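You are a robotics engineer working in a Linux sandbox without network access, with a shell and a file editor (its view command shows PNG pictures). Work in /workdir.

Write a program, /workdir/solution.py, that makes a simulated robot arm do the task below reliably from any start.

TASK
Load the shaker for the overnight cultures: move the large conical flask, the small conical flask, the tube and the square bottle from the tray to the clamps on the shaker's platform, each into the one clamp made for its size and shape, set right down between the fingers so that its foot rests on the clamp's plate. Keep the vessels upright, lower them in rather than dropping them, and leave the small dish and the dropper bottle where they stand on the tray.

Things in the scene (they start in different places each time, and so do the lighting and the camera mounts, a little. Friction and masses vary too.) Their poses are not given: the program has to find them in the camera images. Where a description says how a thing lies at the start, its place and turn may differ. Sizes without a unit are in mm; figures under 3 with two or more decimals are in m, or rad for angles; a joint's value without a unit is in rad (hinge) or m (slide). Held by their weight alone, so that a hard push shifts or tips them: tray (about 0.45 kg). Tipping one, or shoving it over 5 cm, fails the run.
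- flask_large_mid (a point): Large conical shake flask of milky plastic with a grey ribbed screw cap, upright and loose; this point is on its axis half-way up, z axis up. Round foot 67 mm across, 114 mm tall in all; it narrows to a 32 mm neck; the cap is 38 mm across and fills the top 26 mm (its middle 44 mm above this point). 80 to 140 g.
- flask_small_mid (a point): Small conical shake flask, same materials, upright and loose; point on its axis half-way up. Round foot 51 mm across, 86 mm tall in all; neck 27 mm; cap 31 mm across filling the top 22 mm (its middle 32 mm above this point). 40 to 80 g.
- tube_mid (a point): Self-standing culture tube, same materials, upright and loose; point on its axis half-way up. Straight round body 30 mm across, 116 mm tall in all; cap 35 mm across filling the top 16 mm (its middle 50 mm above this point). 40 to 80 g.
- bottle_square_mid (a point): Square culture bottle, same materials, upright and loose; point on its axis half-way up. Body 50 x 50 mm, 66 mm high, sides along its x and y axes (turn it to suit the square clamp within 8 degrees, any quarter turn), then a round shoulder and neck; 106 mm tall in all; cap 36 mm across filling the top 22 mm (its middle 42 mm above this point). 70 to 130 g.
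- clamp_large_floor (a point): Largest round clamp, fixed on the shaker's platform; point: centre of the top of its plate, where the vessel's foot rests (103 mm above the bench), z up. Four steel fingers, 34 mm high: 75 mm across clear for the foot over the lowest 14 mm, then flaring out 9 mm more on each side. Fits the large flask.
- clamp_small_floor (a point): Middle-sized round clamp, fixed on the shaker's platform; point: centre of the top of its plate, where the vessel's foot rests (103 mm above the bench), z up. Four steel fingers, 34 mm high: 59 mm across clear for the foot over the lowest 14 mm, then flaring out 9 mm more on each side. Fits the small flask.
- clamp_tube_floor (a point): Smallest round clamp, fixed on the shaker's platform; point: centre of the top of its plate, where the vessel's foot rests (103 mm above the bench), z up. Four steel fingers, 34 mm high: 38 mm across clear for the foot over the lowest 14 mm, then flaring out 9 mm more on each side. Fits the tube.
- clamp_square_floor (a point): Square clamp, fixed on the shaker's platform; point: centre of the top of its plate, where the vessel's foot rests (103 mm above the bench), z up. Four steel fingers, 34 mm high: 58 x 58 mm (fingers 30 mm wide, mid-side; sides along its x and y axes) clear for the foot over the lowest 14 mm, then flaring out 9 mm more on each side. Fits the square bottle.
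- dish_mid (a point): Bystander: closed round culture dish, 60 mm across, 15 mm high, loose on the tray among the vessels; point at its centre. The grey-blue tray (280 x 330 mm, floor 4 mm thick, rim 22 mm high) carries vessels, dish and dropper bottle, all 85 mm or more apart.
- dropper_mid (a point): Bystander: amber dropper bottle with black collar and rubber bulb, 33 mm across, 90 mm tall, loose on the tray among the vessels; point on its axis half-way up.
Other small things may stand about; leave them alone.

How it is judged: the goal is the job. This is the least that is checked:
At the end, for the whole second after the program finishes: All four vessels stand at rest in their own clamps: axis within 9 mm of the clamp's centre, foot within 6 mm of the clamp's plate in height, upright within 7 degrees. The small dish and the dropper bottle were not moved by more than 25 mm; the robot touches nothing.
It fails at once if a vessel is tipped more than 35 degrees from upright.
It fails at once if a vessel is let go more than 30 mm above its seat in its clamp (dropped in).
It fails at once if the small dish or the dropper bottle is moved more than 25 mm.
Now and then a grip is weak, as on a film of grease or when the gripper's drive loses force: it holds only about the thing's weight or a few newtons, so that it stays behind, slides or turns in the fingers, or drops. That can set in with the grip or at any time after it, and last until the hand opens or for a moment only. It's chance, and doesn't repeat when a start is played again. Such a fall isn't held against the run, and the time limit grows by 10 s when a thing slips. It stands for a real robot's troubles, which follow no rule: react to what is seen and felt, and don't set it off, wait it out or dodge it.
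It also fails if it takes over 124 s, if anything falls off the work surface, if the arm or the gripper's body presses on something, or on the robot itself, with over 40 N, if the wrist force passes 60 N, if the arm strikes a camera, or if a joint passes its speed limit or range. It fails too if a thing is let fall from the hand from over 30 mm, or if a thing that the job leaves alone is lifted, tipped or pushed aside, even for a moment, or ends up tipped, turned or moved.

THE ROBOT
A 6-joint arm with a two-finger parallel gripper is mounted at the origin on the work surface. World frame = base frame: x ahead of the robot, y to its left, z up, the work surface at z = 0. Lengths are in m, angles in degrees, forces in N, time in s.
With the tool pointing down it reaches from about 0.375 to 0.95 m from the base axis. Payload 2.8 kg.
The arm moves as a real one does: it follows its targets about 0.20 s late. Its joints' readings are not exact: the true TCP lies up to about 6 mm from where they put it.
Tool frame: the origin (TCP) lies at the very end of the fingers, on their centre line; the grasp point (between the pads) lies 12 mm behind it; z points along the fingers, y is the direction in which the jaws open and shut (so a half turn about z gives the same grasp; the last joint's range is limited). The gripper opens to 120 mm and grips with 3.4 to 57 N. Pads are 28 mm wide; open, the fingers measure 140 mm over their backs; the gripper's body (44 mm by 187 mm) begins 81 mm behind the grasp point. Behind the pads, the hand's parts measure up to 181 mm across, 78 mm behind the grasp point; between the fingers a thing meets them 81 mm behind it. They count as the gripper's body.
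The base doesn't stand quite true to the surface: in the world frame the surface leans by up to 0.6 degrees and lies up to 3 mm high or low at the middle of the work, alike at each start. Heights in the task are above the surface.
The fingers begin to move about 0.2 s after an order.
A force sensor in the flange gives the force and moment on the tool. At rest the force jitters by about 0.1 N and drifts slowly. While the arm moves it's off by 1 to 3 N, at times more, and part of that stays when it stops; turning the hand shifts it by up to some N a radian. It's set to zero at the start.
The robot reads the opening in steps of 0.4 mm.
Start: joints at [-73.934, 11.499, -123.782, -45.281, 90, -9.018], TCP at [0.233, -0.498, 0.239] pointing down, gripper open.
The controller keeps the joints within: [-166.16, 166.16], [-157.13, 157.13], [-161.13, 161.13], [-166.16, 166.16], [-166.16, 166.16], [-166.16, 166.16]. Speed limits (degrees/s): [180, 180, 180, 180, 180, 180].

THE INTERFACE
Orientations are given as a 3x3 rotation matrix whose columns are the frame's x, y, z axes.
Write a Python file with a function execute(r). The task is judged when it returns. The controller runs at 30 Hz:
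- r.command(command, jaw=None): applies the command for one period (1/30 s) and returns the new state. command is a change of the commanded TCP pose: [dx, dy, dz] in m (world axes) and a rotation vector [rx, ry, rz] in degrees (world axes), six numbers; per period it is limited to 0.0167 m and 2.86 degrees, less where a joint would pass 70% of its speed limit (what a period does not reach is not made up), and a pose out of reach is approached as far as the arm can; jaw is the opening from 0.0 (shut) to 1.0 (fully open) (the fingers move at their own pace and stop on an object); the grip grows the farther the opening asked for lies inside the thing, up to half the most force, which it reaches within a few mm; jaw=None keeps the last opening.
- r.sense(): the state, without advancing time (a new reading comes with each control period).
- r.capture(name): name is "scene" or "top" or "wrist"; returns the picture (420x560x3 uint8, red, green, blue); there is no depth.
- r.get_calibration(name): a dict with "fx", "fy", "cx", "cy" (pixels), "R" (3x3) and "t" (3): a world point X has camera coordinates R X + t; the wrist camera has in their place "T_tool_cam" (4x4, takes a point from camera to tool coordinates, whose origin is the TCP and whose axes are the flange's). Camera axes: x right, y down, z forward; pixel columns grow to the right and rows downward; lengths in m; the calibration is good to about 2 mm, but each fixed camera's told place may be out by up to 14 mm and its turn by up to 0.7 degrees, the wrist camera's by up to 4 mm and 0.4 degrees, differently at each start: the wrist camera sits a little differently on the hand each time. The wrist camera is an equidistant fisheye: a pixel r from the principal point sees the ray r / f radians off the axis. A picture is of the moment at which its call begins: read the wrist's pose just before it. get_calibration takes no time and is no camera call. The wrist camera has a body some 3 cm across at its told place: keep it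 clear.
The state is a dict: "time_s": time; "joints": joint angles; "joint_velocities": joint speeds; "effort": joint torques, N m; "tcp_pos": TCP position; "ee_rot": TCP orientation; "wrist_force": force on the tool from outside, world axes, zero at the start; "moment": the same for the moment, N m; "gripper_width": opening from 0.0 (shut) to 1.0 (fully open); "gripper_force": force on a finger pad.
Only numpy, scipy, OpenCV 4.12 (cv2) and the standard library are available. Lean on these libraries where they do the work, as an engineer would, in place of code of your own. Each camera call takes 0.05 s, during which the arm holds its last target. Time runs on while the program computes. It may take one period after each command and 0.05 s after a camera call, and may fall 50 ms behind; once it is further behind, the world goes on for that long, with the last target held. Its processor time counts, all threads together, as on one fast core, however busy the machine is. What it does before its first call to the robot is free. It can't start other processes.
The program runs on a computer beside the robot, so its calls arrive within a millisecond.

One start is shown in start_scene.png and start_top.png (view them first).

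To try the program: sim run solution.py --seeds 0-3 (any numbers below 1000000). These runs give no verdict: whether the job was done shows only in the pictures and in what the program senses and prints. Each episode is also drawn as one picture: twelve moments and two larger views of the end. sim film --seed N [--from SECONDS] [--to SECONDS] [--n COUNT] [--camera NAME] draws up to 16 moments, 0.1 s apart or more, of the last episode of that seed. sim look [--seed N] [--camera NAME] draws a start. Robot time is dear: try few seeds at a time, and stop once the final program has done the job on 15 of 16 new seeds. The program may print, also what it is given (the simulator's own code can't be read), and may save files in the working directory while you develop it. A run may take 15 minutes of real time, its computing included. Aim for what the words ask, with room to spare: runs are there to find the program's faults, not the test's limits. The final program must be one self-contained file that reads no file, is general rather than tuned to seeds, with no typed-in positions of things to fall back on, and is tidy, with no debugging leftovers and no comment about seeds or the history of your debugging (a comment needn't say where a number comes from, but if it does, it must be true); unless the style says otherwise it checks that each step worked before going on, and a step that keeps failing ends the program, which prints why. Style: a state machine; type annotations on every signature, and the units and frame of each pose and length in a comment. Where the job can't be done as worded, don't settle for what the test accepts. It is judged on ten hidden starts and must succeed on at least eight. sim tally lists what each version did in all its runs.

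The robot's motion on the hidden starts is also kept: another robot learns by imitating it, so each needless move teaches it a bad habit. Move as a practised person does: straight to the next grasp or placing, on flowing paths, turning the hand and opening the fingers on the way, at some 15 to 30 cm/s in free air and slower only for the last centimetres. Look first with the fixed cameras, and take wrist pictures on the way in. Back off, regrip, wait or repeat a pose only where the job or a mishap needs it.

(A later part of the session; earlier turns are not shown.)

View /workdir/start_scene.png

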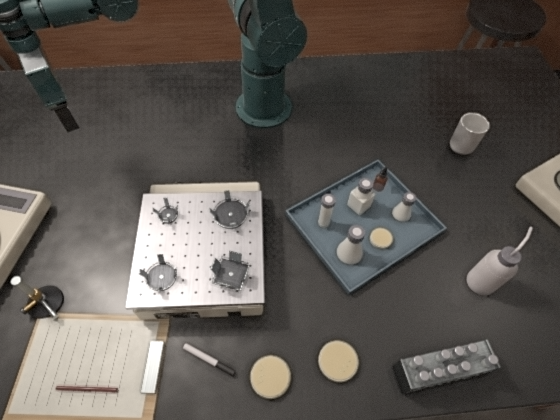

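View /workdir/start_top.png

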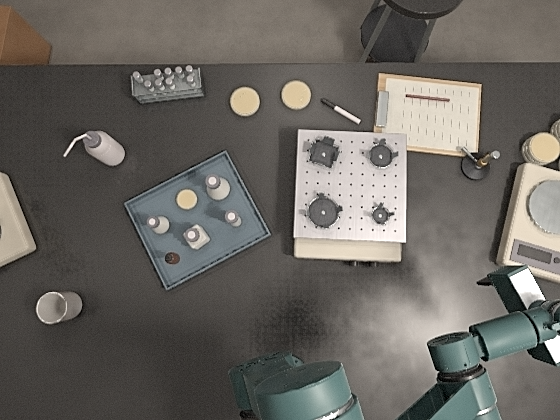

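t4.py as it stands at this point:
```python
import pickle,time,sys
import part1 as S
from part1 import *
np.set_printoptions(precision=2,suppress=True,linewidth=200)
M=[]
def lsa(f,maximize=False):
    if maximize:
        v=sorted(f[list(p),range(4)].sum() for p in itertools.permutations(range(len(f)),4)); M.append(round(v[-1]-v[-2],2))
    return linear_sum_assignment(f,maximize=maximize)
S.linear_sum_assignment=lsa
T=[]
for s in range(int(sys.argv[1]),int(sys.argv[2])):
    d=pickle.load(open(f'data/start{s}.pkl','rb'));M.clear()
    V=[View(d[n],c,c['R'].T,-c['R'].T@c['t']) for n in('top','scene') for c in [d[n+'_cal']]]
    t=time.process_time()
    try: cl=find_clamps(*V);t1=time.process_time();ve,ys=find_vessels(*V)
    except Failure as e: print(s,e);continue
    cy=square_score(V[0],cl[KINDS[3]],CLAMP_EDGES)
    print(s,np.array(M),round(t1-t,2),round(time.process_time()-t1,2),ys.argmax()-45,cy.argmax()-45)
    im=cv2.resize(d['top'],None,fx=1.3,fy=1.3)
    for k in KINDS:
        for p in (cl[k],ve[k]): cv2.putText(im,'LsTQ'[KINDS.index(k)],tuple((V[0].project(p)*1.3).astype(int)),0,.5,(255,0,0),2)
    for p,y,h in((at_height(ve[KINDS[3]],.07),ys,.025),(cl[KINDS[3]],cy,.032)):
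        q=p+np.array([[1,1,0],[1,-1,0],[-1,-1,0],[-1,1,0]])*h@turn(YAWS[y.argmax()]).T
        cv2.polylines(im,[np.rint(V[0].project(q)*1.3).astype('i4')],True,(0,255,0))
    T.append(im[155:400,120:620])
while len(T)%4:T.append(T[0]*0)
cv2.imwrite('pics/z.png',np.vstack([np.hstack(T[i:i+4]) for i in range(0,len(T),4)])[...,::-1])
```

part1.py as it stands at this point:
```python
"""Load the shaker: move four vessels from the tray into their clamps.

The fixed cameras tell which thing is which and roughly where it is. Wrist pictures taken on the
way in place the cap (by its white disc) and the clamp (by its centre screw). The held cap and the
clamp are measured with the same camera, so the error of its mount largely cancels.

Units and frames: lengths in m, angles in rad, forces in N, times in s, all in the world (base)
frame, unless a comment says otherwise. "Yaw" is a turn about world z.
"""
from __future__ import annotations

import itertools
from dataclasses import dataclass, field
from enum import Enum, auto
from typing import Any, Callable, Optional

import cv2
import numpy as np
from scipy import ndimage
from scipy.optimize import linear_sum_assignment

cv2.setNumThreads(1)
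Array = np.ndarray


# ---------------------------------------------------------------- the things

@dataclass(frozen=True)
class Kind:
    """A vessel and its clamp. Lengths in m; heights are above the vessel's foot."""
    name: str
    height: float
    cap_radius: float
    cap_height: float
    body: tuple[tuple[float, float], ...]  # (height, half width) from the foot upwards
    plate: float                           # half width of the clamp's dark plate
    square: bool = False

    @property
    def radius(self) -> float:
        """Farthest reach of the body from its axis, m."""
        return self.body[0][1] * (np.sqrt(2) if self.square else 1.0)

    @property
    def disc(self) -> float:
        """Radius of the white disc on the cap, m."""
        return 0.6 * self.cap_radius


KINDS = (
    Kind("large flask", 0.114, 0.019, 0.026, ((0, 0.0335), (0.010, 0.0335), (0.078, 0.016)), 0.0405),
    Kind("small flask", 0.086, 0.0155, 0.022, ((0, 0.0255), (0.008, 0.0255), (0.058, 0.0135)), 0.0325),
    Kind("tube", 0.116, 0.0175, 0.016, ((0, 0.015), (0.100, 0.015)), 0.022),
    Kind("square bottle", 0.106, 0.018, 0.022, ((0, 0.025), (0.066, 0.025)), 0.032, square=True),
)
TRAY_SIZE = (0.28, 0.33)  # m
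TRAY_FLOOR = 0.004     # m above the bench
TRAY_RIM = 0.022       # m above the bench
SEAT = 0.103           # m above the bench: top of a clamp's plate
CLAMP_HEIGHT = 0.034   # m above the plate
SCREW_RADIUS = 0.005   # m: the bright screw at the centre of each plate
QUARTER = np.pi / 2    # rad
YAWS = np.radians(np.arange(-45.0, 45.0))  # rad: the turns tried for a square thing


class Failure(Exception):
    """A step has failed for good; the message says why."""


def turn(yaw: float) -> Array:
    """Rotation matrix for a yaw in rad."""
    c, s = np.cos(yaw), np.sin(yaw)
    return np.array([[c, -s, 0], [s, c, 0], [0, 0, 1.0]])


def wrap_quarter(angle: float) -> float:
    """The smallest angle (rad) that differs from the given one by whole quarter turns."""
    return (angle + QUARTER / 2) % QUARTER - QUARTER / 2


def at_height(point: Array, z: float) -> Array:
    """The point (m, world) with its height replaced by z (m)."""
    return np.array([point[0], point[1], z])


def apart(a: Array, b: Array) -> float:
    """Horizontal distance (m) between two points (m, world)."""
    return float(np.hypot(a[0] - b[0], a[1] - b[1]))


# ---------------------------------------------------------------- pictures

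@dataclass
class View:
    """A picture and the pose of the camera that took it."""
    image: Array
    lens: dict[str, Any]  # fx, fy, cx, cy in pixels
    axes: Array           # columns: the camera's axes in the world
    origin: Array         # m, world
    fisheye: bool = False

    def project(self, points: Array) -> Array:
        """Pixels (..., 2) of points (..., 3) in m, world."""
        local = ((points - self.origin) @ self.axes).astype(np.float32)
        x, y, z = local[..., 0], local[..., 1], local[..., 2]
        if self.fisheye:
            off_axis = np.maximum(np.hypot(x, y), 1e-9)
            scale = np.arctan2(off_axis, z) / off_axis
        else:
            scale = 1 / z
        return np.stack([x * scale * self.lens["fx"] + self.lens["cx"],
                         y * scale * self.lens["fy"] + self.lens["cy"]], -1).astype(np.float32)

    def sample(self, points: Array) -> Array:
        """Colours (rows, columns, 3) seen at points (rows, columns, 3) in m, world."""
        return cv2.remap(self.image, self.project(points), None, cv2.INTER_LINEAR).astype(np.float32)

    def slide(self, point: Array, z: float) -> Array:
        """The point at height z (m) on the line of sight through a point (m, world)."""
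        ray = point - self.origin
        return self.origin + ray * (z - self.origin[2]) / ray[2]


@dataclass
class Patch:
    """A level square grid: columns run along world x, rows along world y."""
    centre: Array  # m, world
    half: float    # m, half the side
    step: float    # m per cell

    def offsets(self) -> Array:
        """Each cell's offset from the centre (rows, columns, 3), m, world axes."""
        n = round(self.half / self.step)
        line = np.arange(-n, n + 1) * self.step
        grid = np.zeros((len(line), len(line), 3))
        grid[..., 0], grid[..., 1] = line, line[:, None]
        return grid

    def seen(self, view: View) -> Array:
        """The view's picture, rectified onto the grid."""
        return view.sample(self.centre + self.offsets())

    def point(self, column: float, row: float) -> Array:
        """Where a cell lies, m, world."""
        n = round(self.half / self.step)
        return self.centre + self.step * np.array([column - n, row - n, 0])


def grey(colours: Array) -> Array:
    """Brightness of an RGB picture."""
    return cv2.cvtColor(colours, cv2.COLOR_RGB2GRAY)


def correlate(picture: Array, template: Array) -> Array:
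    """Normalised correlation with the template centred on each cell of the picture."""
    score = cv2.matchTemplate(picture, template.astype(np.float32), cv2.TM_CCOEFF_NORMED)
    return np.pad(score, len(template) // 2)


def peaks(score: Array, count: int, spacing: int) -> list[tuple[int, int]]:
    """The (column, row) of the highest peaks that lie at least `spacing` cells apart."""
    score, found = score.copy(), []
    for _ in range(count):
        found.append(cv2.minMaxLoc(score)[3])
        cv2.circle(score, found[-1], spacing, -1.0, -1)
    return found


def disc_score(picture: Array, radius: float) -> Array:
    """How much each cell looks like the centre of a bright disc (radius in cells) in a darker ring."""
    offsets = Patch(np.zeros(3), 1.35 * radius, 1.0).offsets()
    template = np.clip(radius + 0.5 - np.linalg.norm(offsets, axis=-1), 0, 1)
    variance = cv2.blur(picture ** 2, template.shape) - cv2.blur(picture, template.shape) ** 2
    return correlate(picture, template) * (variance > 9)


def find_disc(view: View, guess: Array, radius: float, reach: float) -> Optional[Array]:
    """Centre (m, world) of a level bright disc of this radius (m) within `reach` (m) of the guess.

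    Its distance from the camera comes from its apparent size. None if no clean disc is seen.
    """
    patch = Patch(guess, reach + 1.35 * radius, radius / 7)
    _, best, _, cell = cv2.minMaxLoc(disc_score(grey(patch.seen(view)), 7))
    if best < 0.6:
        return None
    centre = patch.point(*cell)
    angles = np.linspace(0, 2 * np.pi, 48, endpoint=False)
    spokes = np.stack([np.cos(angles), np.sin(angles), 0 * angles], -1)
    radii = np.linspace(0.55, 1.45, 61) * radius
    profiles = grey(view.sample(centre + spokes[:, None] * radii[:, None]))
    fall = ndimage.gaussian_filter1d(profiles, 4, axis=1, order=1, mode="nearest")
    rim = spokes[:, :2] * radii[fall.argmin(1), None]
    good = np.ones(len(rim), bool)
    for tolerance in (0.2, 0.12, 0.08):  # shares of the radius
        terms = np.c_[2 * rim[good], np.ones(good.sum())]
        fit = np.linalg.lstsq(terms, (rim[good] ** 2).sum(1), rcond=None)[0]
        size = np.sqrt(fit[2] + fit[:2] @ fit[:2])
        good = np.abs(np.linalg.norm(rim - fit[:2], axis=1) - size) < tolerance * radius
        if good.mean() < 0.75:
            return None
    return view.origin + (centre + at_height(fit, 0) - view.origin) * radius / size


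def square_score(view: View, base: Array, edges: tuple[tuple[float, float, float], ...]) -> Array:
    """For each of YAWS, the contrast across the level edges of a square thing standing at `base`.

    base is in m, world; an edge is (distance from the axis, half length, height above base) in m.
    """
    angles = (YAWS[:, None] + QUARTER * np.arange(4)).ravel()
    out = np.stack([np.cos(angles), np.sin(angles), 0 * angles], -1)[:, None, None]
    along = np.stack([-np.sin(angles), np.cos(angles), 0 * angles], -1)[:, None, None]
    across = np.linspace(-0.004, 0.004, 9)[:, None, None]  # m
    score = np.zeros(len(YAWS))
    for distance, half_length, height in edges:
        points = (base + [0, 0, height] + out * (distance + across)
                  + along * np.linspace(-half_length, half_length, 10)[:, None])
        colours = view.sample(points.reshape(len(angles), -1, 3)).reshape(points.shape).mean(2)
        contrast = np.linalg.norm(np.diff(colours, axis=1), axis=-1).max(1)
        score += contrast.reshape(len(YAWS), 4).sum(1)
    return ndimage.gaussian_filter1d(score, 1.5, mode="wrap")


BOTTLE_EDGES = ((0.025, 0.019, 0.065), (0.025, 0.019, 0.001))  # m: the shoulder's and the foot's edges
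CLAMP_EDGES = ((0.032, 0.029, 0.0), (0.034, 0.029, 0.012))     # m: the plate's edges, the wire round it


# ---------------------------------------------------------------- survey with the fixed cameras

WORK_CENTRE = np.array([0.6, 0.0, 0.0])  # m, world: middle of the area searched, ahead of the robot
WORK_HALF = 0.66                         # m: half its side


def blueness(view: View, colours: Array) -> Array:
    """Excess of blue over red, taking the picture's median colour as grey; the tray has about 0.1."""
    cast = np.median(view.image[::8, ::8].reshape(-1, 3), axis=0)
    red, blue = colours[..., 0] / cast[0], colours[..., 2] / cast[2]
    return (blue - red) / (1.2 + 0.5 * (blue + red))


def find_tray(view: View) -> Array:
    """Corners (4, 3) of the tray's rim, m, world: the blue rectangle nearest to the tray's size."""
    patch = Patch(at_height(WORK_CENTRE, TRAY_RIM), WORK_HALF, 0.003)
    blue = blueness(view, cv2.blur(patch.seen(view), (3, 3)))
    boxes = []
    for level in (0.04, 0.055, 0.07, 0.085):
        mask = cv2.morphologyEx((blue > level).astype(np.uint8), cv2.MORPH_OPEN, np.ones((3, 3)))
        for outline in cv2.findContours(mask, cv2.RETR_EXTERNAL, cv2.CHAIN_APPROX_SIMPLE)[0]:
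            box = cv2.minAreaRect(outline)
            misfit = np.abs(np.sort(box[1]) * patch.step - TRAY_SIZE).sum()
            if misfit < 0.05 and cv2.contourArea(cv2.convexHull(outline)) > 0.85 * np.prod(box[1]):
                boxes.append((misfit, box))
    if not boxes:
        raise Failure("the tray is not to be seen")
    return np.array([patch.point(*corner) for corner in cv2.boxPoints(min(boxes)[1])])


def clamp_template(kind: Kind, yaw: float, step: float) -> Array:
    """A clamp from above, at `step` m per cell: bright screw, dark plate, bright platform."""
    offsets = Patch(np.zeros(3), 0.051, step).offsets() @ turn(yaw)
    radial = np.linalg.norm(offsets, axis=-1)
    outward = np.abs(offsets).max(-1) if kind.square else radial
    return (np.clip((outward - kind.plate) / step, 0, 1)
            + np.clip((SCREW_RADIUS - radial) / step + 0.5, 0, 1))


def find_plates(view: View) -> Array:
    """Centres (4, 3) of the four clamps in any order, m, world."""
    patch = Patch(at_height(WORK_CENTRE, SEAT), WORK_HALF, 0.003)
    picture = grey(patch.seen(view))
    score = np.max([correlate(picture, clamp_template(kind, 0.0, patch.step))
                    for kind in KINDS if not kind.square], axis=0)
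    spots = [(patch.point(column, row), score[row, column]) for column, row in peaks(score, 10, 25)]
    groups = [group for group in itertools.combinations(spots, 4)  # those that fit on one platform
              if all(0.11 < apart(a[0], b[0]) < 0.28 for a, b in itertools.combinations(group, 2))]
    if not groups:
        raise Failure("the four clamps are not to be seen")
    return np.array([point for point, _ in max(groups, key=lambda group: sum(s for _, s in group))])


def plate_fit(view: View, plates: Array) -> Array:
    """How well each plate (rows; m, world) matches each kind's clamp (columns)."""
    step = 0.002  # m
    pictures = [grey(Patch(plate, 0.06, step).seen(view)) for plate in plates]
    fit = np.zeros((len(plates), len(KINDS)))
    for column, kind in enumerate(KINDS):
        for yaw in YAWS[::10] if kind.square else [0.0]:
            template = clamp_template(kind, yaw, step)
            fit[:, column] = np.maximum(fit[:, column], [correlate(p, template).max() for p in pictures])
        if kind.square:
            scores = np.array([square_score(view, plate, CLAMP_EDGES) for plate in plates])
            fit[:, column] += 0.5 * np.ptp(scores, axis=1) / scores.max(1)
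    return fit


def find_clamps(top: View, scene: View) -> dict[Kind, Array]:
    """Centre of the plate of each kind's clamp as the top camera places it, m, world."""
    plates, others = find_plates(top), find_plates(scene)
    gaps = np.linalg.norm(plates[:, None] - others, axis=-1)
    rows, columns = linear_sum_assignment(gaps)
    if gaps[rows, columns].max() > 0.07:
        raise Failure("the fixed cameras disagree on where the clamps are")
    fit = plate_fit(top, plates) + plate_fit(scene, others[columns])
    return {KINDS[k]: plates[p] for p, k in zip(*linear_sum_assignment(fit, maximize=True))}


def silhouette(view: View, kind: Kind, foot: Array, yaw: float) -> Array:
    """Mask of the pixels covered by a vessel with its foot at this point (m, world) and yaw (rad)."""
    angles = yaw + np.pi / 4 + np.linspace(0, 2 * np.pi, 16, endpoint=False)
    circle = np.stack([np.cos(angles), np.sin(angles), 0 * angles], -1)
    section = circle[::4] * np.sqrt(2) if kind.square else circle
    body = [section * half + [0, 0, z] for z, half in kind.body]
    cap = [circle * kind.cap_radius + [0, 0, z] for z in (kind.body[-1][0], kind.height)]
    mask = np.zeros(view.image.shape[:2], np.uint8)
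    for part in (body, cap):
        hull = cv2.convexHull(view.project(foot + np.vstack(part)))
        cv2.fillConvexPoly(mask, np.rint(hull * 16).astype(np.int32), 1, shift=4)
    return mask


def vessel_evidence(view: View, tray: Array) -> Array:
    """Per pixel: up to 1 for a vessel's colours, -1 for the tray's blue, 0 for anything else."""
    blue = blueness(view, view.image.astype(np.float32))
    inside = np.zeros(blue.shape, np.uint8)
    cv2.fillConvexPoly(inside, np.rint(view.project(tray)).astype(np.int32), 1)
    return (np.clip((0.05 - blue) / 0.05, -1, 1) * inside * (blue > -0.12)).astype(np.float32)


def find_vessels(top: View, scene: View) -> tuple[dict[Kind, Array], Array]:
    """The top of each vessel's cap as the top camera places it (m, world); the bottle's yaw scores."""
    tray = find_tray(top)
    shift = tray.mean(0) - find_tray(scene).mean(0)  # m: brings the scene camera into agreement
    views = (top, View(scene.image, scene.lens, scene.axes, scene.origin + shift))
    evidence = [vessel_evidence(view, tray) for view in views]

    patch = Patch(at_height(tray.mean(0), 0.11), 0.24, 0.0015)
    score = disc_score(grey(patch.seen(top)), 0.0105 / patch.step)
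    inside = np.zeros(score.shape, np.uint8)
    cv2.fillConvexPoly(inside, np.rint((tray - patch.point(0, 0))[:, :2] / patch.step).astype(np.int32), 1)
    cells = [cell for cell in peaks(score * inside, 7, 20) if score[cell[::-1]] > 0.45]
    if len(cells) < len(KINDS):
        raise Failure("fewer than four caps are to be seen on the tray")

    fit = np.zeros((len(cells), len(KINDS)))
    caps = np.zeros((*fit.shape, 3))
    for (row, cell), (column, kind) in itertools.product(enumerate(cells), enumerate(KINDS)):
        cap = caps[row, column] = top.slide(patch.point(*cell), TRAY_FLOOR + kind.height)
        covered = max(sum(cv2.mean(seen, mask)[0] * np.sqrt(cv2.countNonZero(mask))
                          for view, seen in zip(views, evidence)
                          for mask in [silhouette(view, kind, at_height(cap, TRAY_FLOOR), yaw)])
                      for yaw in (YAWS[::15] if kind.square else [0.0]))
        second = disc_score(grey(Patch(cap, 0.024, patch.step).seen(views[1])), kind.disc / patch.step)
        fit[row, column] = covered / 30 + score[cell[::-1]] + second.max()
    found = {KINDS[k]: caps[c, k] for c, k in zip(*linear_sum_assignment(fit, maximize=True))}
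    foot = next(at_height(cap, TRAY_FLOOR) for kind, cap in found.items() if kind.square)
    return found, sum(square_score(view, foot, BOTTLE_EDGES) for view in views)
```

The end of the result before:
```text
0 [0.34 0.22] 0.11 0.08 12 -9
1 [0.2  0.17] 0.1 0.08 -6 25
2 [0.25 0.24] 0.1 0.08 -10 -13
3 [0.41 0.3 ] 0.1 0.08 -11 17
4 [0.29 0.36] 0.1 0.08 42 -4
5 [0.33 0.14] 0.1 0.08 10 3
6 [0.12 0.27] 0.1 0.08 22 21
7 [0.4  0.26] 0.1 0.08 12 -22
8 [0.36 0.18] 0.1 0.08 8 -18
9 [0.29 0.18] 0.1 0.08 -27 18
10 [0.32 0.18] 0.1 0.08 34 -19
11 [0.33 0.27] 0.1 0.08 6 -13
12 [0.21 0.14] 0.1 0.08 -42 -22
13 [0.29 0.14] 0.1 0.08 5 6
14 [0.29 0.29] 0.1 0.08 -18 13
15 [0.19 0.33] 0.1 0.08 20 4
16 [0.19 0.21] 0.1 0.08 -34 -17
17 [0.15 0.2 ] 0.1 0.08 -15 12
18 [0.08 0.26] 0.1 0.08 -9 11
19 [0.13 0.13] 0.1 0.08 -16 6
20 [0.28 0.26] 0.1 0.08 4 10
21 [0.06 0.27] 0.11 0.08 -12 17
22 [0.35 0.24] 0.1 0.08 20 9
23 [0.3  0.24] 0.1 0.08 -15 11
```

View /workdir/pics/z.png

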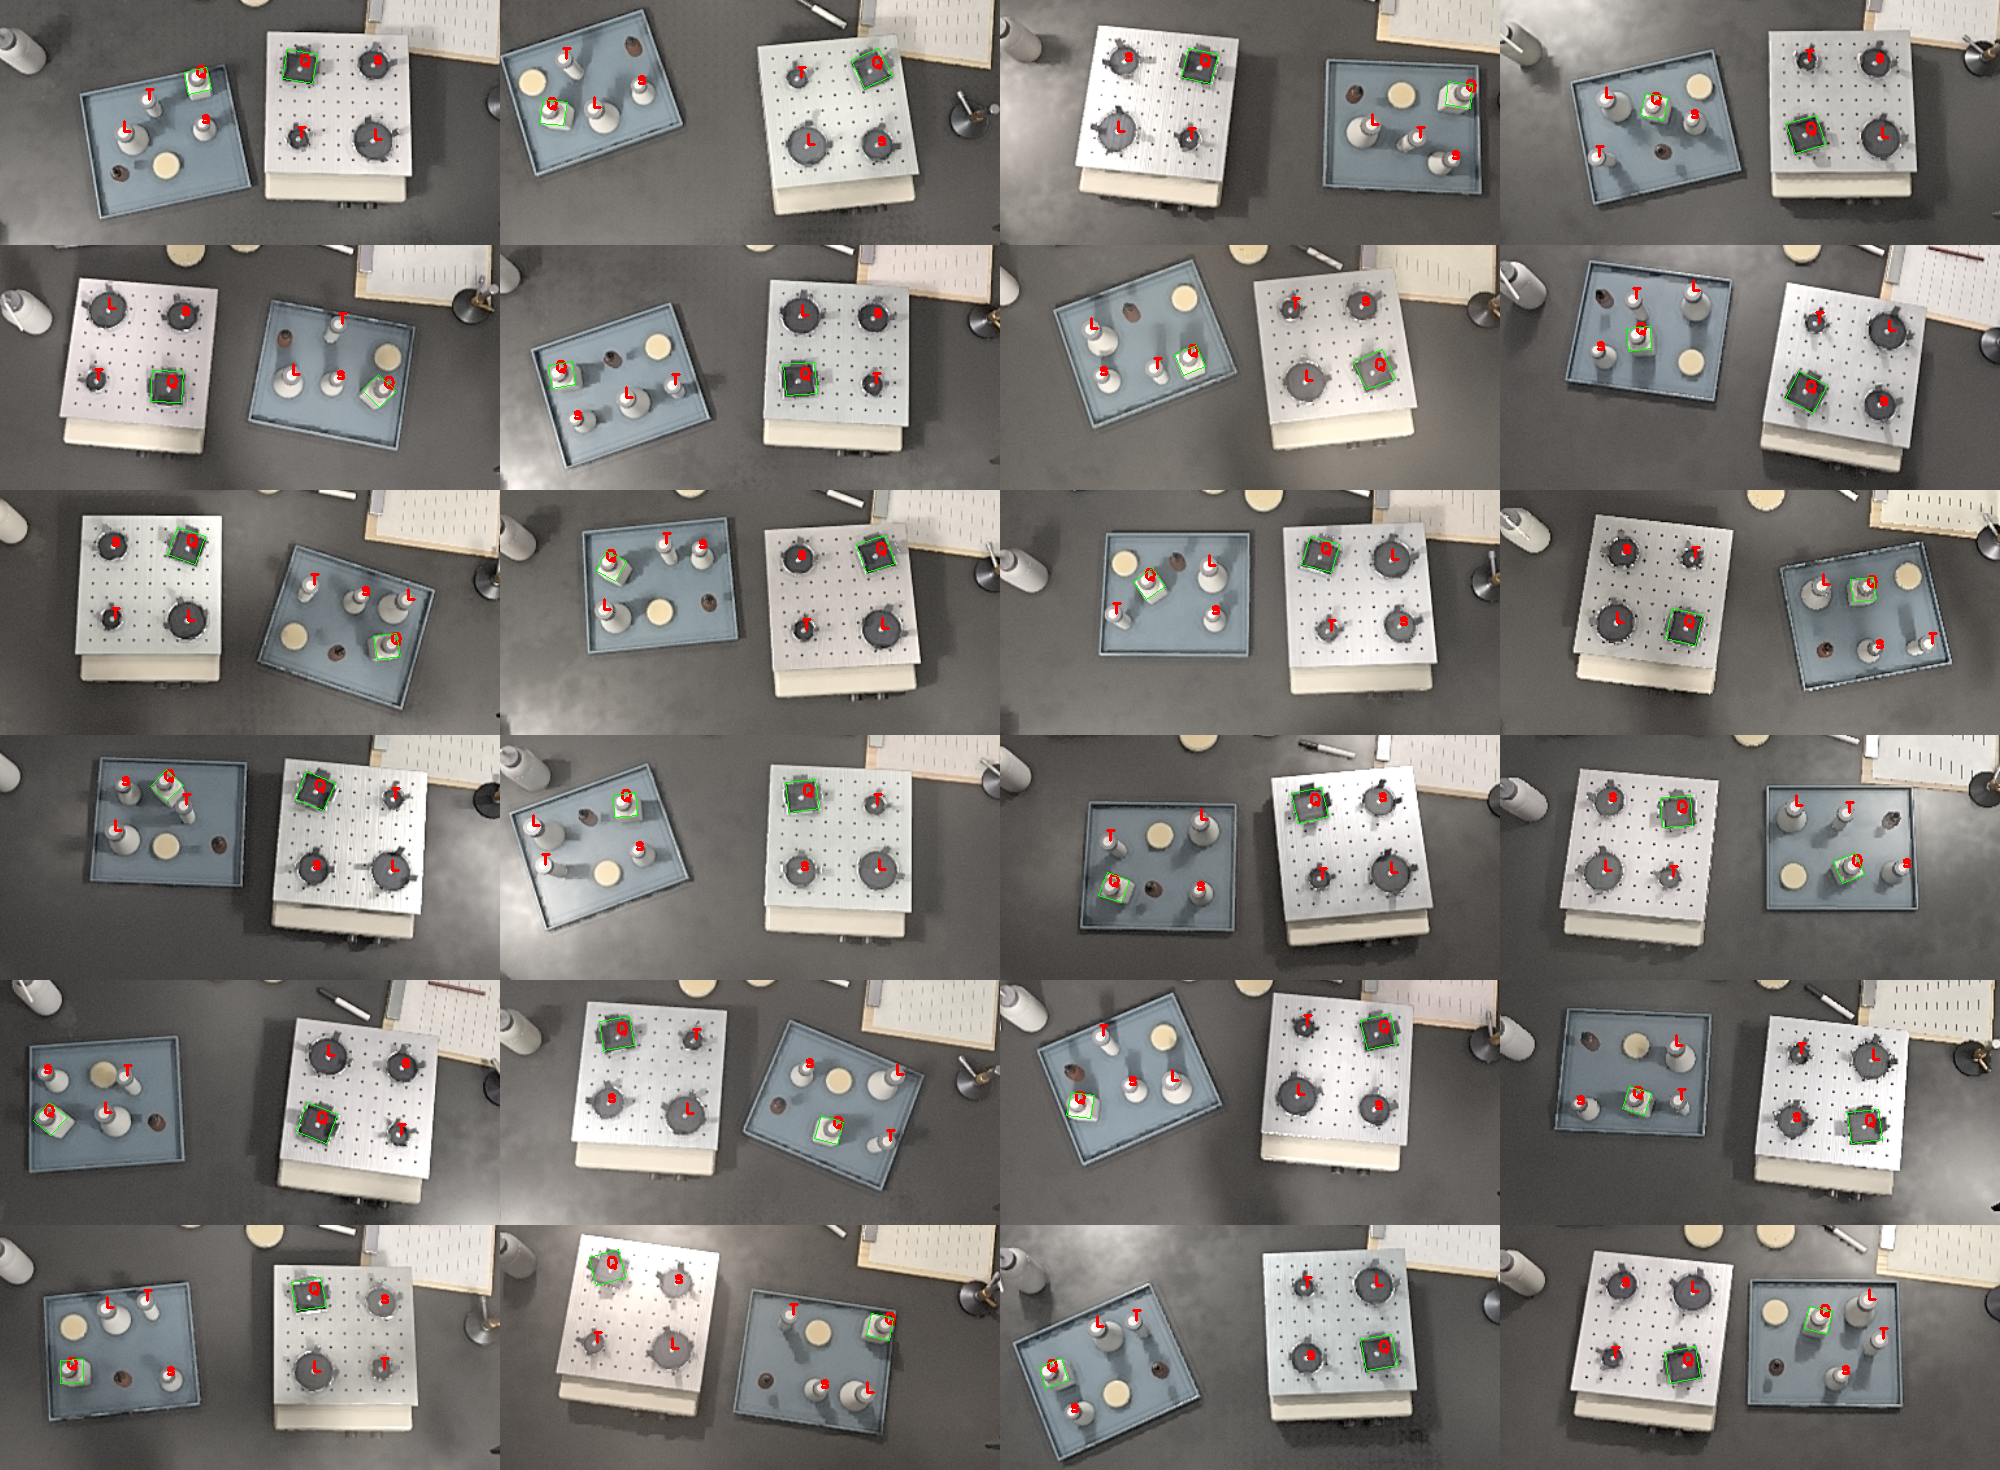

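```bash
cd /workdir; python3 - <<'E'
s=open('part1.py').read()
s=s.replace('''    return np.array([point for point, _ in max(groups, key=lambda group: sum(s for _, s in group))])
''','''    middles = [Patch(point, 0.016, 0.001) for point, _ in max(groups, key=lambda g: sum(s for _, s in g))]
    screws = [disc_score(grey(middle.seen(view)), SCREW_RADIUS / middle.step) for middle in middles]
    return np.array([middle.point(*cv2.minMaxLoc(screw)[3]) for middle, screw in zip(middles, screws)])
''')
open('part1.py','w').write(s)
E
OMP_NUM_THREADS=1 python3 t4.py 0 24 | paste - -
cat > part2.py <<'E'


# ---------------------------------------------------------------- the map

class Map:
    """Kalman filter over the caps' tops and the clamps' centres (m, world).

    The points share most of their error: at first that of the top camera, later that of the arm's
    joints, which changes as the hand travels. So a sighting of one point improves them all.
    """

    def __init__(self, points: list[Array]) -> None:
        self.points = np.array(points)
        self.shared = np.kron(np.ones((len(points),) * 2), np.eye(3))
        self.own = np.eye(self.points.size)
        self.spread = (self.shared * np.tile([0.012, 0.012, 0.004], len(points)) ** 2
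                       + self.own * np.tile([0.003, 0.003, 0.0015], len(points)) ** 2)  # covariance, m^2

    def doubt(self, index: int) -> float:
        """Horizontal standard deviation of a point, m."""
        return float(np.sqrt(self.spread.diagonal()[3 * index:3 * index + 2].max()))

    def drift(self, travel: float, turned: float) -> None:
        """Allow for the hand having travelled (m) and turned (rad)."""
        self.spread += ((0.003 ** 2 * travel + 0.002 ** 2 * turned) * self.shared
                        + 0.001 ** 2 * travel * self.own)

    def put(self, index: int, point: Array) -> None:
        """Start a point afresh where it has just been seen (m, world)."""
        rows = slice(3 * index, 3 * index + 3)
        self.points[index] = point
        self.spread[rows, rows] += 0.005 ** 2 * np.eye(3)

    def sight(self, index: int, view: View, radius: float) -> bool:
        """Look for the disc of this radius (m) that marks a point, and use it if it is plausible."""
        ray = self.points[index] - view.origin
        distance = float(np.linalg.norm(ray))
        ray /= distance
        column, row = view.project(self.points[index])
        if ray[2] > -0.75 or not (20 < column < view.image.shape[1] - 20 and 20 < row < view.image.shape[0] - 50):
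            return False
        seen = find_disc(view, self.points[index], radius, min(0.005 + 2.5 * self.doubt(index), 0.032))
        if seen is None:
            return False
        across, along = 0.002 * distance, 0.001 * distance ** 2 / radius  # standard deviations, m
        rows = slice(3 * index, 3 * index + 3)
        weight = np.linalg.inv(self.spread[rows, rows] + across ** 2 * np.eye(3) + along ** 2 * np.outer(ray, ray))
        miss = seen - self.points[index]
        if miss @ weight @ miss > 20:
            return False
        gain = self.spread[:, rows] @ weight
        self.points += (gain @ miss).reshape(-1, 3)
        self.spread -= gain @ self.spread[rows]
        return True


@dataclass
class Job:
    """One vessel to be loaded."""
    kind: Kind
    cap: int    # index in the map of the top of its cap
    clamp: int  # index in the map of the centre of its clamp's plate
    loaded: bool = False
    setbacks: int = 0


# ---------------------------------------------------------------- motion

PERIOD = 1 / 30                                # s
START_TCP = np.array([0.233, -0.498, 0.239])  # m, world: the controller's target at the start
FULL_OPENING = 0.12                            # m
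DOWN = np.diag([1.0, -1.0, -1.0])              # tool axes in the world: pointing down, at yaw 0


class Arm:
    """The robot, driven by absolute targets with the tool pointing down."""

    def __init__(self, robot: Any) -> None:
        self.robot = robot
        self.state = robot.sense()
        self.target = START_TCP.copy()  # commanded TCP, m, world
        self.target_yaw = self.yaw      # rad
        self.lens = robot.get_calibration("wrist")
        self.mount = np.array(self.lens["T_tool_cam"])  # camera to tool, m

    @property
    def time(self) -> float:
        """Time of the latest reading, s."""
        return self.state["time_s"]

    @property
    def tcp(self) -> Array:
        """Measured TCP, m, world."""
        return np.array(self.state["tcp_pos"])

    @property
    def yaw(self) -> float:
        """Measured heading of the tool's x axis, rad, world."""
        return float(np.arctan2(self.state["ee_rot"][1][0], self.state["ee_rot"][0][0]))

    @property
    def force(self) -> Array:
        """Force on the tool, N, world axes."""
        return np.array(self.state["wrist_force"])

    @property
    def opening(self) -> float:
        """Gap between the pads, m."""
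        return self.state["gripper_width"] * FULL_OPENING

    @property
    def squeeze(self) -> float:
        """Force on a pad, N."""
        return self.state["gripper_force"]

    def to_world(self, point: Array) -> Array:
        """A point in m, from the tool frame to the world."""
        return self.tcp + self.state["ee_rot"] @ point

    def to_tool(self, point: Array) -> Array:
        """A point in m, from the world to the tool frame."""
        return (point - self.tcp) @ self.state["ee_rot"]

    def step(self, tcp: Array, yaw: float, opening: Optional[float] = None) -> None:
        """Go towards a TCP (m, world), yaw (rad) and opening (m) for one period, within the rate limits."""
        shift = tcp - self.target
        shift *= 0.015 / max(np.linalg.norm(shift), 0.015)
        spin = float(np.clip(yaw - self.target_yaw, -0.04, 0.04))
        self.state = self.robot.command([*shift, 0.0, 0.0, np.degrees(spin)],
                                        None if opening is None else opening / FULL_OPENING)
        self.target = self.target + shift
        self.target_yaw += spin

    def hold(self, opening: Optional[float] = None) -> None:
        """Keep the target for one period, with a new opening (m) if one is given."""
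        self.step(self.target, self.target_yaw, opening)

    def fixed_view(self, name: str) -> View:
        """A picture from a fixed camera."""
        lens = self.robot.get_calibration(name)
        axes = np.array(lens["R"]).T
        return View(self.robot.capture(name), lens, axes, -axes @ lens["t"])

    def wrist_view(self) -> View:
        """A picture from the wrist camera."""
        self.state = self.robot.sense()
        return View(self.robot.capture("wrist"), self.lens, self.state["ee_rot"] @ self.mount[:3, :3],
                    self.to_world(self.mount[:3, 3]), fisheye=True)


def eased(distance: float, speed: float, ramp_up: float, ramp_down: float) -> Array:
    """Progress from 0 to 1, period by period, over a distance (m) at a speed (m/s) with ramps (s)."""
    ramps = (ramp_up + ramp_down) / 2
    cruising = max(distance, 0.002) / speed
    shrink = min(1.0, np.sqrt(cruising / ramps))  # a short move never reaches full speed
    duration = max(cruising, ramps * shrink) + ramps * shrink
    times = np.linspace(0, duration, int(np.ceil(duration / PERIOD)) + 1)
    phase = np.clip(np.minimum(times / ramp_up, (duration - times) / ramp_down) / shrink, 0, 1)
    progress = np.cumsum(1 - np.cos(np.pi * phase))
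    return progress / progress[-1]


def plan_arch(start: Array, goal: Array, turning: float, floor: Callable[[Array], Array]) -> tuple[float, Array]:
    """An arch from start to goal (TCP, m, world) while turning by an angle (rad).

    `floor` gives the lowest safe TCP height (m) over points (m, world); it does not apply straight
    above either end. The rise, the crossing and the descent overlap as much as it allows.
    Returns the arch's height (m) and, per period, the progress (0 to 1) of those three parts.
    """
    span = apart(start, goal)
    shares = np.linspace(0, 1, 200)
    lowest = floor(start + shares[:, None] * (goal - start))
    lowest[np.minimum(shares, 1 - shares) * span < 0.003] = 0.0
    crest = max(lowest.max() + 0.015, start[2], goal[2])
    parts = (eased(crest - start[2], 0.26, 0.45, 0.4),
             eased(max(span, 0.3 * abs(turning)), 0.28, 0.45, 0.6),
             eased(crest - goal[2], 0.2, 0.35, 0.9))

    def timeline(cross_at: int, descend_at: int) -> Array:
        """Progress of the three parts when the last two begin at these periods."""
        delays = (0, cross_at, descend_at)
        ticks = np.arange(max(delay + len(part) for delay, part in zip(delays, parts)))
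        return np.stack([part[np.clip(ticks - delay, 0, len(part) - 1)] for delay, part in zip(delays, parts)], 1)

    def safe(cross_at: int, descend_at: int) -> bool:
        """Whether that timeline keeps above the floor."""
        up, over, down = timeline(cross_at, descend_at).T
        heights = start[2] + up * (crest - start[2]) - down * (crest - goal[2])
        return bool(np.all(heights >= lowest[np.rint(over * (len(shares) - 1)).astype(int)]))

    cross_at = next(n for n in itertools.count() if safe(n, len(parts[0]) + len(parts[1])))
    earliest = max(0, cross_at + len(parts[1]) - len(parts[2]))
    return crest, timeline(cross_at, next(n for n in itertools.count(earliest) if safe(cross_at, n)))


# ---------------------------------------------------------------- the state machine

OPENING = 0.060        # m: clears the caps without nearing a neighbouring vessel
HAND_RADIUS = 0.045    # m: reach of the open fingers from the TCP
CLEARANCE = 0.016      # m: kept from everything passed on the way
HOVER = 0.007          # m: height of the foot at which feeling for the ground begins
CREEP = 0.02           # m/s: speed while feeling for the ground
TOUCH = 2.5            # N: upward force that counts as ground
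KNOCK = 14.0           # N: change of force that stops a free move
FIRM = 12.0            # N: least pad force of a sound grip
LOOK_EVERY = 0.36      # s between wrist pictures on the way
MAX_SETBACKS = 4       # per vessel


class State(Enum):
    SURVEY = auto()    # find the vessels and clamps with the fixed cameras
    CHOOSE = auto()    # pick the next vessel
    REACH = auto()     # bring the open fingers round its cap
    GRIP = auto()      # shut the fingers and check the hold
    CARRY = auto()     # take it over and down between its clamp's fingers
    SEAT = auto()      # lower it until its foot is felt to rest
    RELEASE = auto()   # let go and check how it stands
    SET_DOWN = auto()  # the hold is failing: stand it down to grip it anew
    SEARCH = auto()    # it is not where it was thought to be: find it again
    WITHDRAW = auto()  # lift the hand clear
    DONE = auto()


class Outcome(Enum):
    """How a move ended."""
    ARRIVED = auto()
    KNOCKED = auto()
    SLIPPING = auto()
    LOST = auto()


class Loader:
    """Each state is a method that does one step, checks it and returns the next state."""

    def __init__(self, robot: Any) -> None:
        self.arm = Arm(robot)
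        self.jobs = [Job(kind, n, n + len(KINDS)) for n, kind in enumerate(KINDS)]
        self.job = self.jobs[0]
        self.map: Map
        self.tray: Array                    # m, world: the middle of the vessels at the start
        self.bottle_scores: Array           # evidence for each of YAWS being the bottle's, world
        self.clamp_scores: Array            # the same for the square clamp
        self.held: Optional[Array] = None   # top of the held cap, m, tool frame
        self.held_at_grip = np.zeros(3)     # the same just after gripping
        self.held_yaw = 0.0                 # rad: the held bottle's yaw less the hand's
        self.picked_from = np.zeros(3)      # m, world: the top of the cap when it was gripped
        self.sighted: set[int] = set()      # map points seen since the current move began
        self.last_look = (self.arm.time, self.arm.tcp, self.arm.yaw)  # s; m, world; rad

    def run(self) -> None:
        """Step through the states until the job is done."""
        steps = {State.SURVEY: self.survey, State.CHOOSE: self.choose, State.REACH: self.reach,
                 State.GRIP: self.grip, State.CARRY: self.carry, State.SEAT: self.seat,
                 State.RELEASE: self.release, State.SET_DOWN: self.set_down,
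                 State.SEARCH: self.search, State.WITHDRAW: self.withdraw}
        state = State.SURVEY
        while state is not State.DONE:
            state = steps[state]()

    def setback(self, reason: str, then: State) -> State:
        """Count a failed step and go on to its remedy, or give up after too many."""
        self.job.setbacks += 1
        if self.job.setbacks > MAX_SETBACKS:
            raise Failure(f"the {self.job.kind.name} keeps going wrong; last time {reason}")
        print(f"{self.arm.time:.1f} s, {self.job.kind.name}: {reason}")
        return then

    # ---- states

    def survey(self) -> State:
        for tries_left in (2, 1, 0):
            top, scene = self.arm.fixed_view("top"), self.arm.fixed_view("scene")
            try:
                caps, self.bottle_scores = find_vessels(top, scene)
                clamps = find_clamps(top, scene)
                break
            except Failure:
                if not tries_left:
                    raise
        self.clamp_scores = next(square_score(top, clamps[kind], CLAMP_EDGES) for kind in KINDS if kind.square)
        self.map = Map([caps[kind] for kind in KINDS] + [clamps[kind] for kind in KINDS])
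        self.tray = np.mean(list(caps.values()), axis=0)
        return State.CHOOSE

    def choose(self) -> State:
        """The far clamps are filled first, so that nothing need be carried over a loaded vessel."""
        waiting = [job for job in self.jobs if not job.loaded]
        if not waiting:
            return State.WITHDRAW
        self.job = max(waiting, key=lambda job: apart(self.map.points[job.clamp], self.tray))
        return State.REACH

    def reach(self) -> State:
        yaw = float(np.arctan2(self.tray[1], self.tray[0]))
        if self.job.kind.square:  # half of the turn that the bottle needs is made beforehand
            yaw -= wrap_quarter(best_yaw(self.clamp_scores) - best_yaw(self.bottle_scores)) / 2
        if self.travel(lambda: (self.grasp_point(), yaw), OPENING) is Outcome.KNOCKED:
            return self.setback("the hand met something on its way to it", State.SEARCH)
        if self.job.cap not in self.sighted:
            return self.setback("its cap was not seen on the way in", State.SEARCH)
        return State.GRIP

    def grip(self) -> State:
        arm, kind = self.arm, self.job.kind
        deadline, firm_for = arm.time + 0.9, 0
        while firm_for < 2 and arm.time < deadline:
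            arm.hold(2 * kind.cap_radius - 0.012)
            firm_for = firm_for + 1 if arm.squeeze > FIRM else 0
        if abs(arm.opening - 2 * kind.cap_radius) > 0.003:
            return self.setback(f"the fingers shut to {arm.opening * 1000:.0f} mm, not on its cap", State.SEARCH)
        if firm_for < 2:
            return self.setback("the grip is weak", State.RELEASE)
        view = arm.wrist_view()
        cap = find_disc(view, self.map.points[self.job.cap], kind.disc, 0.012)
        self.picked_from = self.map.points[self.job.cap].copy() if cap is None else cap
        self.held = self.held_at_grip = arm.to_tool(self.picked_from)
        if kind.square:
            scores = square_score(view, self.picked_from - [0, 0, kind.height], BOTTLE_EDGES)
            self.held_yaw = best_yaw(scores + 0.3 * self.bottle_scores) - arm.yaw
        return State.CARRY

    def carry(self) -> State:
        start_yaw = self.arm.target_yaw
        square = self.job.kind.square
        spin = wrap_quarter(best_yaw(self.clamp_scores) - self.held_yaw - start_yaw) if square else 0.0

        def goal() -> tuple[Array, float]:
            """TCP (m, world) and yaw (rad) that hold the foot just over the plate."""
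            yaw = start_yaw + spin
            if square:
                yaw += wrap_quarter(best_yaw(self.clamp_scores) - self.held_yaw - yaw)
            return self.tcp_for(self.seated_cap() + [0, 0, HOVER], yaw), yaw

        outcome = self.travel(goal)
        if outcome is Outcome.LOST:
            return self.setback("it slipped out of the fingers", State.SEARCH)
        if outcome is Outcome.SLIPPING:
            return self.setback("it is slipping in the fingers", State.SET_DOWN)
        if outcome is Outcome.KNOCKED and apart(self.arm.tcp, goal()[0]) > 0.01:
            self.lift(0.03)
            return self.setback("it met something on the way", State.CARRY)
        return State.SEAT

    def seat(self) -> State:
        touched = self.feel_down(self.seated_cap()[2] - 0.012)
        if self.lost():
            return self.setback("it slipped out of the fingers in its clamp", State.RELEASE)
        gap = self.arm.to_world(self.held)[2] - self.seated_cap()[2]  # m
        if touched and gap > 0.010:
            self.look()
            gap = self.arm.to_world(self.held)[2] - self.seated_cap()[2]
        if gap > 0.010:
            self.lift(0.03)
            return self.setback(f"it caught on the clamp {gap * 1000:.0f} mm above the plate", State.CARRY)
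        return State.RELEASE

    def release(self) -> State:
        job = self.job
        expected = self.map.points[job.cap] if self.held is None else self.arm.to_world(self.held)
        self.let_go()
        cap = find_disc(self.arm.wrist_view(), expected, job.kind.disc, 0.02)
        if cap is None:
            return self.setback("its cap was not seen after letting go", State.SEARCH)
        return self.found_at(cap)

    def set_down(self) -> State:
        yaw = self.arm.target_yaw
        self.held_at_grip = None
        self.travel(lambda: (self.tcp_for(self.picked_from + [0, 0, 0.002], yaw), yaw))
        self.feel_down(self.picked_from[2] - 0.003)
        return State.RELEASE

    def search(self) -> State:
        raise Failure("search")

    def withdraw(self) -> State:
        self.lift(0.07)
        print("All four vessels stand in their clamps.")
        return State.DONE

    # ---- where things are

    def grasp_point(self) -> Array:
        """TCP (m, world) that lays the pads over the whole height of the cap."""
        return self.map.points[self.job.cap] - [0, 0, self.job.kind.cap_height / 2 + 0.015]

    def seated_cap(self) -> Array:
        """Where the top of the cap is (m, world) once the vessel rests in its clamp."""
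        return self.map.points[self.job.clamp] + [0, 0, self.job.kind.height]

    def tcp_for(self, cap: Array, yaw: float) -> Array:
        """TCP (m, world) that brings the top of the held cap to a point (m, world) at a yaw (rad)."""
        return cap - turn(yaw) @ DOWN @ self.held

    def found_at(self, cap: Array) -> State:
        """Note where the top of the free vessel's cap is (m, world): it is loaded or has to be fetched."""
        self.map.put(self.job.cap, cap)
        self.job.loaded = apart(cap, self.seated_cap()) < 0.009 and abs(cap[2] - self.seated_cap()[2]) < 0.009
        return State.CHOOSE if self.job.loaded else State.REACH

    def floor(self, points: Array) -> Array:
        """Lowest safe TCP height (m) over each of the points (m, world) for the hand and its load."""
        carrying = self.held is not None
        hang = self.job.kind.height + self.held[2] if carrying else 0.0  # m of the load below the TCP
        things = [(self.map.points[job.clamp], job.kind.plate + 0.02, CLAMP_HEIGHT) for job in self.jobs]
        things += [(self.map.points[job.cap], job.kind.radius, 0.0) for job in self.jobs
                   if not (carrying and job is self.job)]
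        tops = np.full(len(points), SEAT)  # clears the platform, the tray's rim and the bystanders
        for point, radius, extra in things:
            near = np.linalg.norm(points[:, :2] - point[:2], axis=1) < radius + HAND_RADIUS + 0.01
            tops[near] = np.maximum(tops[near], point[2] + extra)
        return tops + hang + CLEARANCE

    def look(self) -> None:
        """Take a wrist picture; update the map, the yaws and the place of the cap in the hand."""
        arm = self.arm
        view = arm.wrist_view()
        _, last_tcp, last_yaw = self.last_look
        self.map.drift(float(np.linalg.norm(arm.tcp - last_tcp)), abs(arm.yaw - last_yaw))
        self.last_look = (arm.time, arm.tcp, arm.yaw)
        for job in self.jobs:
            if job is self.job and self.held is not None:
                cap = find_disc(view, arm.to_world(self.held), job.kind.disc, 0.012)
                if cap is not None:
                    self.held = arm.to_tool(cap)
            elif self.map.sight(job.cap, view, job.kind.disc):
                self.sighted.add(job.cap)
                if job.kind.square and not job.loaded:
                    foot = self.map.points[job.cap] - [0, 0, job.kind.height]
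                    self.bottle_scores = 0.7 * self.bottle_scores + square_score(view, foot, BOTTLE_EDGES)
            if not job.loaded and self.map.sight(job.clamp, view, SCREW_RADIUS):
                self.sighted.add(job.clamp)
                if job.kind.square:
                    self.clamp_scores += square_score(view, self.map.points[job.clamp], CLAMP_EDGES)

    def lost(self) -> bool:
        """Whether the fingers have shut past the cap that they held."""
        return self.held is not None and self.arm.opening < 2 * self.job.kind.cap_radius - 0.006

    # ---- moves

    def travel(self, goal: Callable[[], tuple[Array, float]], opening: Optional[float] = None) -> Outcome:
        """Follow an arch to a goal (TCP in m, world; yaw in rad) that wrist pictures refine on the way."""
        arm = self.arm
        arm.hold(opening)
        start, start_yaw, began = arm.target, arm.target_yaw, arm.time
        aim, aim_yaw = goal()
        crest, timeline = plan_arch(start, aim, aim_yaw - start_yaw, self.floor)
        calm = arm.force  # N: follows the sensor's slow changes
        self.sighted.clear()
        for _ in range(len(timeline) + 30):
            latest, latest_yaw = goal()
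            aim, aim_yaw = aim + 0.25 * (latest - aim), aim_yaw + 0.25 * (latest_yaw - aim_yaw)
            tick = (arm.time - began) / PERIOD + 1
            up, over, down = (np.interp(tick, np.arange(len(timeline)), part) for part in timeline.T)
            height = start[2] + up * (crest - start[2]) - down * (crest - aim[2])
            arm.step(at_height(start + over * (aim - start), height), start_yaw + over * (aim_yaw - start_yaw))
            calm += 0.05 * (arm.force - calm)
            if self.lost():
                return Outcome.LOST
            if np.linalg.norm(arm.force - calm) > KNOCK:
                return Outcome.KNOCKED
            remaining = np.linalg.norm(latest - arm.target)
            if remaining < 0.0007 and over > 0.5:
                break
            in_range = self.held is not None or apart(arm.tcp, latest) < 0.25
            if in_range and remaining > 0.015 and arm.time - self.last_look[0] > LOOK_EVERY:
                self.look()
                arm.state = arm.robot.sense()
        return Outcome.ARRIVED

    def lift(self, rise: float) -> None:
        """Move straight up by `rise` (m)."""
        start = self.arm.target
        for progress in eased(rise, 0.2, 0.4, 0.4):
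            self.arm.step(start + [0, 0, rise * progress], self.arm.target_yaw)

    def feel_down(self, lowest_cap: float) -> bool:
        """Creep down until the foot is felt to rest (True) or the cap's top is at this height (m, world)."""
        arm = self.arm
        lifts = [arm.force[2]]  # N
        while arm.to_world(self.held)[2] > lowest_cap and not self.lost():
            arm.step(arm.target - [0, 0, CREEP * PERIOD], arm.target_yaw)
            lifts.append(arm.force[2])
            if min(lifts[-2:]) > np.median(lifts[:8]) + TOUCH:
                arm.step(at_height(arm.target, arm.tcp[2]), arm.target_yaw)
                return True
        return False

    def let_go(self) -> None:
        """Open the fingers until they are clear of the cap."""
        arm = self.arm
        self.held = None
        deadline = arm.time + 1.5
        while arm.opening < OPENING - 0.008:
            if arm.time > deadline:
                raise Failure("the fingers do not open")
            arm.hold(OPENING)


def best_yaw(scores: Array) -> float:
    """The yaw (rad) with the most evidence."""
    return float(YAWS[scores.argmax()])


def execute(r: Any) -> None:
    """Load the shaker, or say why that failed."""
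    try:
        Loader(r).run()
    except Failure as failure:
        print(f"Stopped: {failure}")
E
cat > devtail.py <<'E'

import pickle as _pk, hashlib as _h, traceback as _tb
_exec=execute
def execute(r):
    np.set_printoptions(precision=1,suppress=True,linewidth=200)
    L={'log':[],'pics':[],'ev':[],'sight':[],'held':[]}
    class P:
        sense=staticmethod(r.sense); get_calibration=staticmethod(r.get_calibration)
        def command(s,c,jaw=None):
            st=r.command(c,jaw);L['log'].append((c,jaw,st));return st
        def capture(s,n):
            st=r.sense();im=r.capture(n);L['pics'].append((n,st,im,r.get_calibration(n)));return im
    def wrap(n):
        f=getattr(Loader,n)
        def g(self):
            o=f(self);a=self.arm;L['ev'].append((a.time,n,o.name));x=None
            if n=='grip': x=f'w {a.opening*1e3:.1f} sq {a.squeeze:.0f} held {None if self.held is None else self.held*1e3} map-cap {a.to_tool(self.map.points[self.job.cap])*1e3}'+(f' yaws {np.degrees([best_yaw(self.bottle_scores),self.held_yaw+a.yaw,best_yaw(self.clamp_scores)])}' if self.job.kind.square else '')
            elif n=='seat' and self.held is not None: x=f'held {self.held*1e3} gap {(a.to_world(self.held)-self.seated_cap())*1e3} seen {self.job.clamp in self.sighted}'
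            elif n=='release': x=f'off {(self.map.points[self.job.cap]-self.seated_cap())*1e3}'
            elif n not in('survey','choose','reach','carry','withdraw'): x=''
            if x is not None: print(f'{a.time:5.2f} {self.job.kind.name[:6]:6} {n}>{o.name} {x}')
            return o
        setattr(Loader,n,g)
    for s in State:
        if s.name!='DONE': wrap(s.name.lower())
    fd=find_disc
    def fd2(v,g,rad,reach):
        o=fd(v,g,rad,reach);L['sight'].append((len(L['pics'])-1,g.copy(),rad,v.origin,o));return o
    globals()['find_disc']=fd2
    try: _exec(P())
    except Exception: print(_tb.format_exc()[-900:])
    finally:
        h=_h.md5(L['pics'][0][2].tobytes()).hexdigest()[:6];print('ID',h);_pk.dump(L,open(f'data/r_{h}.pkl','wb'))
E
cat > go.sh <<'E'
cat part1.py part2.py > solution.py; cat solution.py devtail.py $2 > dev.py
sim run dev.py --seeds $1 > o.txt; cat o.txt
python3 - <<'P'
import re,os
for b in re.split(r'(?m)^(?=seed \d+:)',open('o.txt').read()):
    m=re.search(r'seed (\d+):.*?ID (\w+)',b,re.S)
    if m: os.rename(f'data/r_{m[2]}.pkl',f'data/run{m[1]}.pkl')
P
E
time bash go.sh 0-1
```

```text
0 [0.4  0.22] 0.12 0.09 12 -8	1 [0.27 0.17] 0.11 0.08 -6 23
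2 [0.28 0.24] 0.1 0.08 -10 -14	3 [0.51 0.3 ] 0.11 0.08 -11 17
4 [0.4  0.36] 0.1 0.08 42 -7	5 [0.35 0.14] 0.1 0.08 10 0
6 [0.26 0.27] 0.1 0.08 22 24	7 [0.49 0.26] 0.1 0.08 12 -22
8 [0.44 0.18] 0.11 0.08 8 -19	9 [0.36 0.18] 0.11 0.09 -27 18
10 [0.46 0.18] 0.1 0.08 34 -20	11 [0.34 0.27] 0.11 0.08 6 -13
12 [0.2  0.14] 0.1 0.08 -42 -22	13 [0.3  0.14] 0.1 0.08 5 6
14 [0.32 0.29] 0.1 0.08 -18 13	15 [0.39 0.33] 0.1 0.08 20 3
16 [0.24 0.21] 0.11 0.08 -34 -18	17 [0.22 0.2 ] 0.11 0.08 -15 12
18 [0.23 0.26] 0.1 0.08 -9 11	19 [0.12 0.13] 0.11 0.08 -16 2
20 [0.41 0.26] 0.11 0.08 4 9	21 [0.16 0.27] 0.11 0.09 -12 -16
22 [0.4  0.24] 0.11 0.08 20 9	23 [0.35 0.24] 0.1 0.08 -15 11
seed 0: ran (10.47 s, 0.18 s of it while the program computed)
  peaks (forces smoothed over 0.04 s; joint_speed as a share of its limit): {'wrist_N': 16.6, 'joint_speed': 0.32}
  printed:
     3.98 small  grip>CARRY w 30.3 sq 28 held [ -3.8   3.  -22. ] map-cap [ -0.6   1.3 -25.3]
     8.02 small  seat>RELEASE held [ -4.    3.  -21.5] gap [ 1.  -0.8 -9.9] seen True
     8.35 small  release>REACH off [ -1.5  -1.2 -10. ]
    9.2 s, small flask: its cap was not seen on the way in
    Stopped: search
    ID b45f6e
seed 1: ran (10.81 s, 0.17 s of it while the program computed)
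  peaks (forces smoothed over 0.04 s; joint_speed as a share of its limit): {'wrist_N': 16.51, 'joint_speed': 0.26}
  printed:
     4.51 small  grip>CARRY w 30.3 sq 28 held [ -0.8   1.4 -25.1] map-cap [ -0.8   1.4 -25.1]
     8.89 small  seat>RELEASE held [ -4.6  -1.7 -20.3] gap [  0.8  -0.7 -10.7] seen True
     9.22 small  release>REACH off [  0.4  -2.3 -11.3]
    9.5 s, small flask: its cap was not seen on the way in
    Stopped: search
    ID 6d93b9
seed 0 drawn, picture: /workdir/pics/film_27_0.png
seed 1 drawn, picture: /workdir/pics/film_27_1.png
2 run

real	0m17.838s
user	0m0.062s
sys	0m0.020s
```

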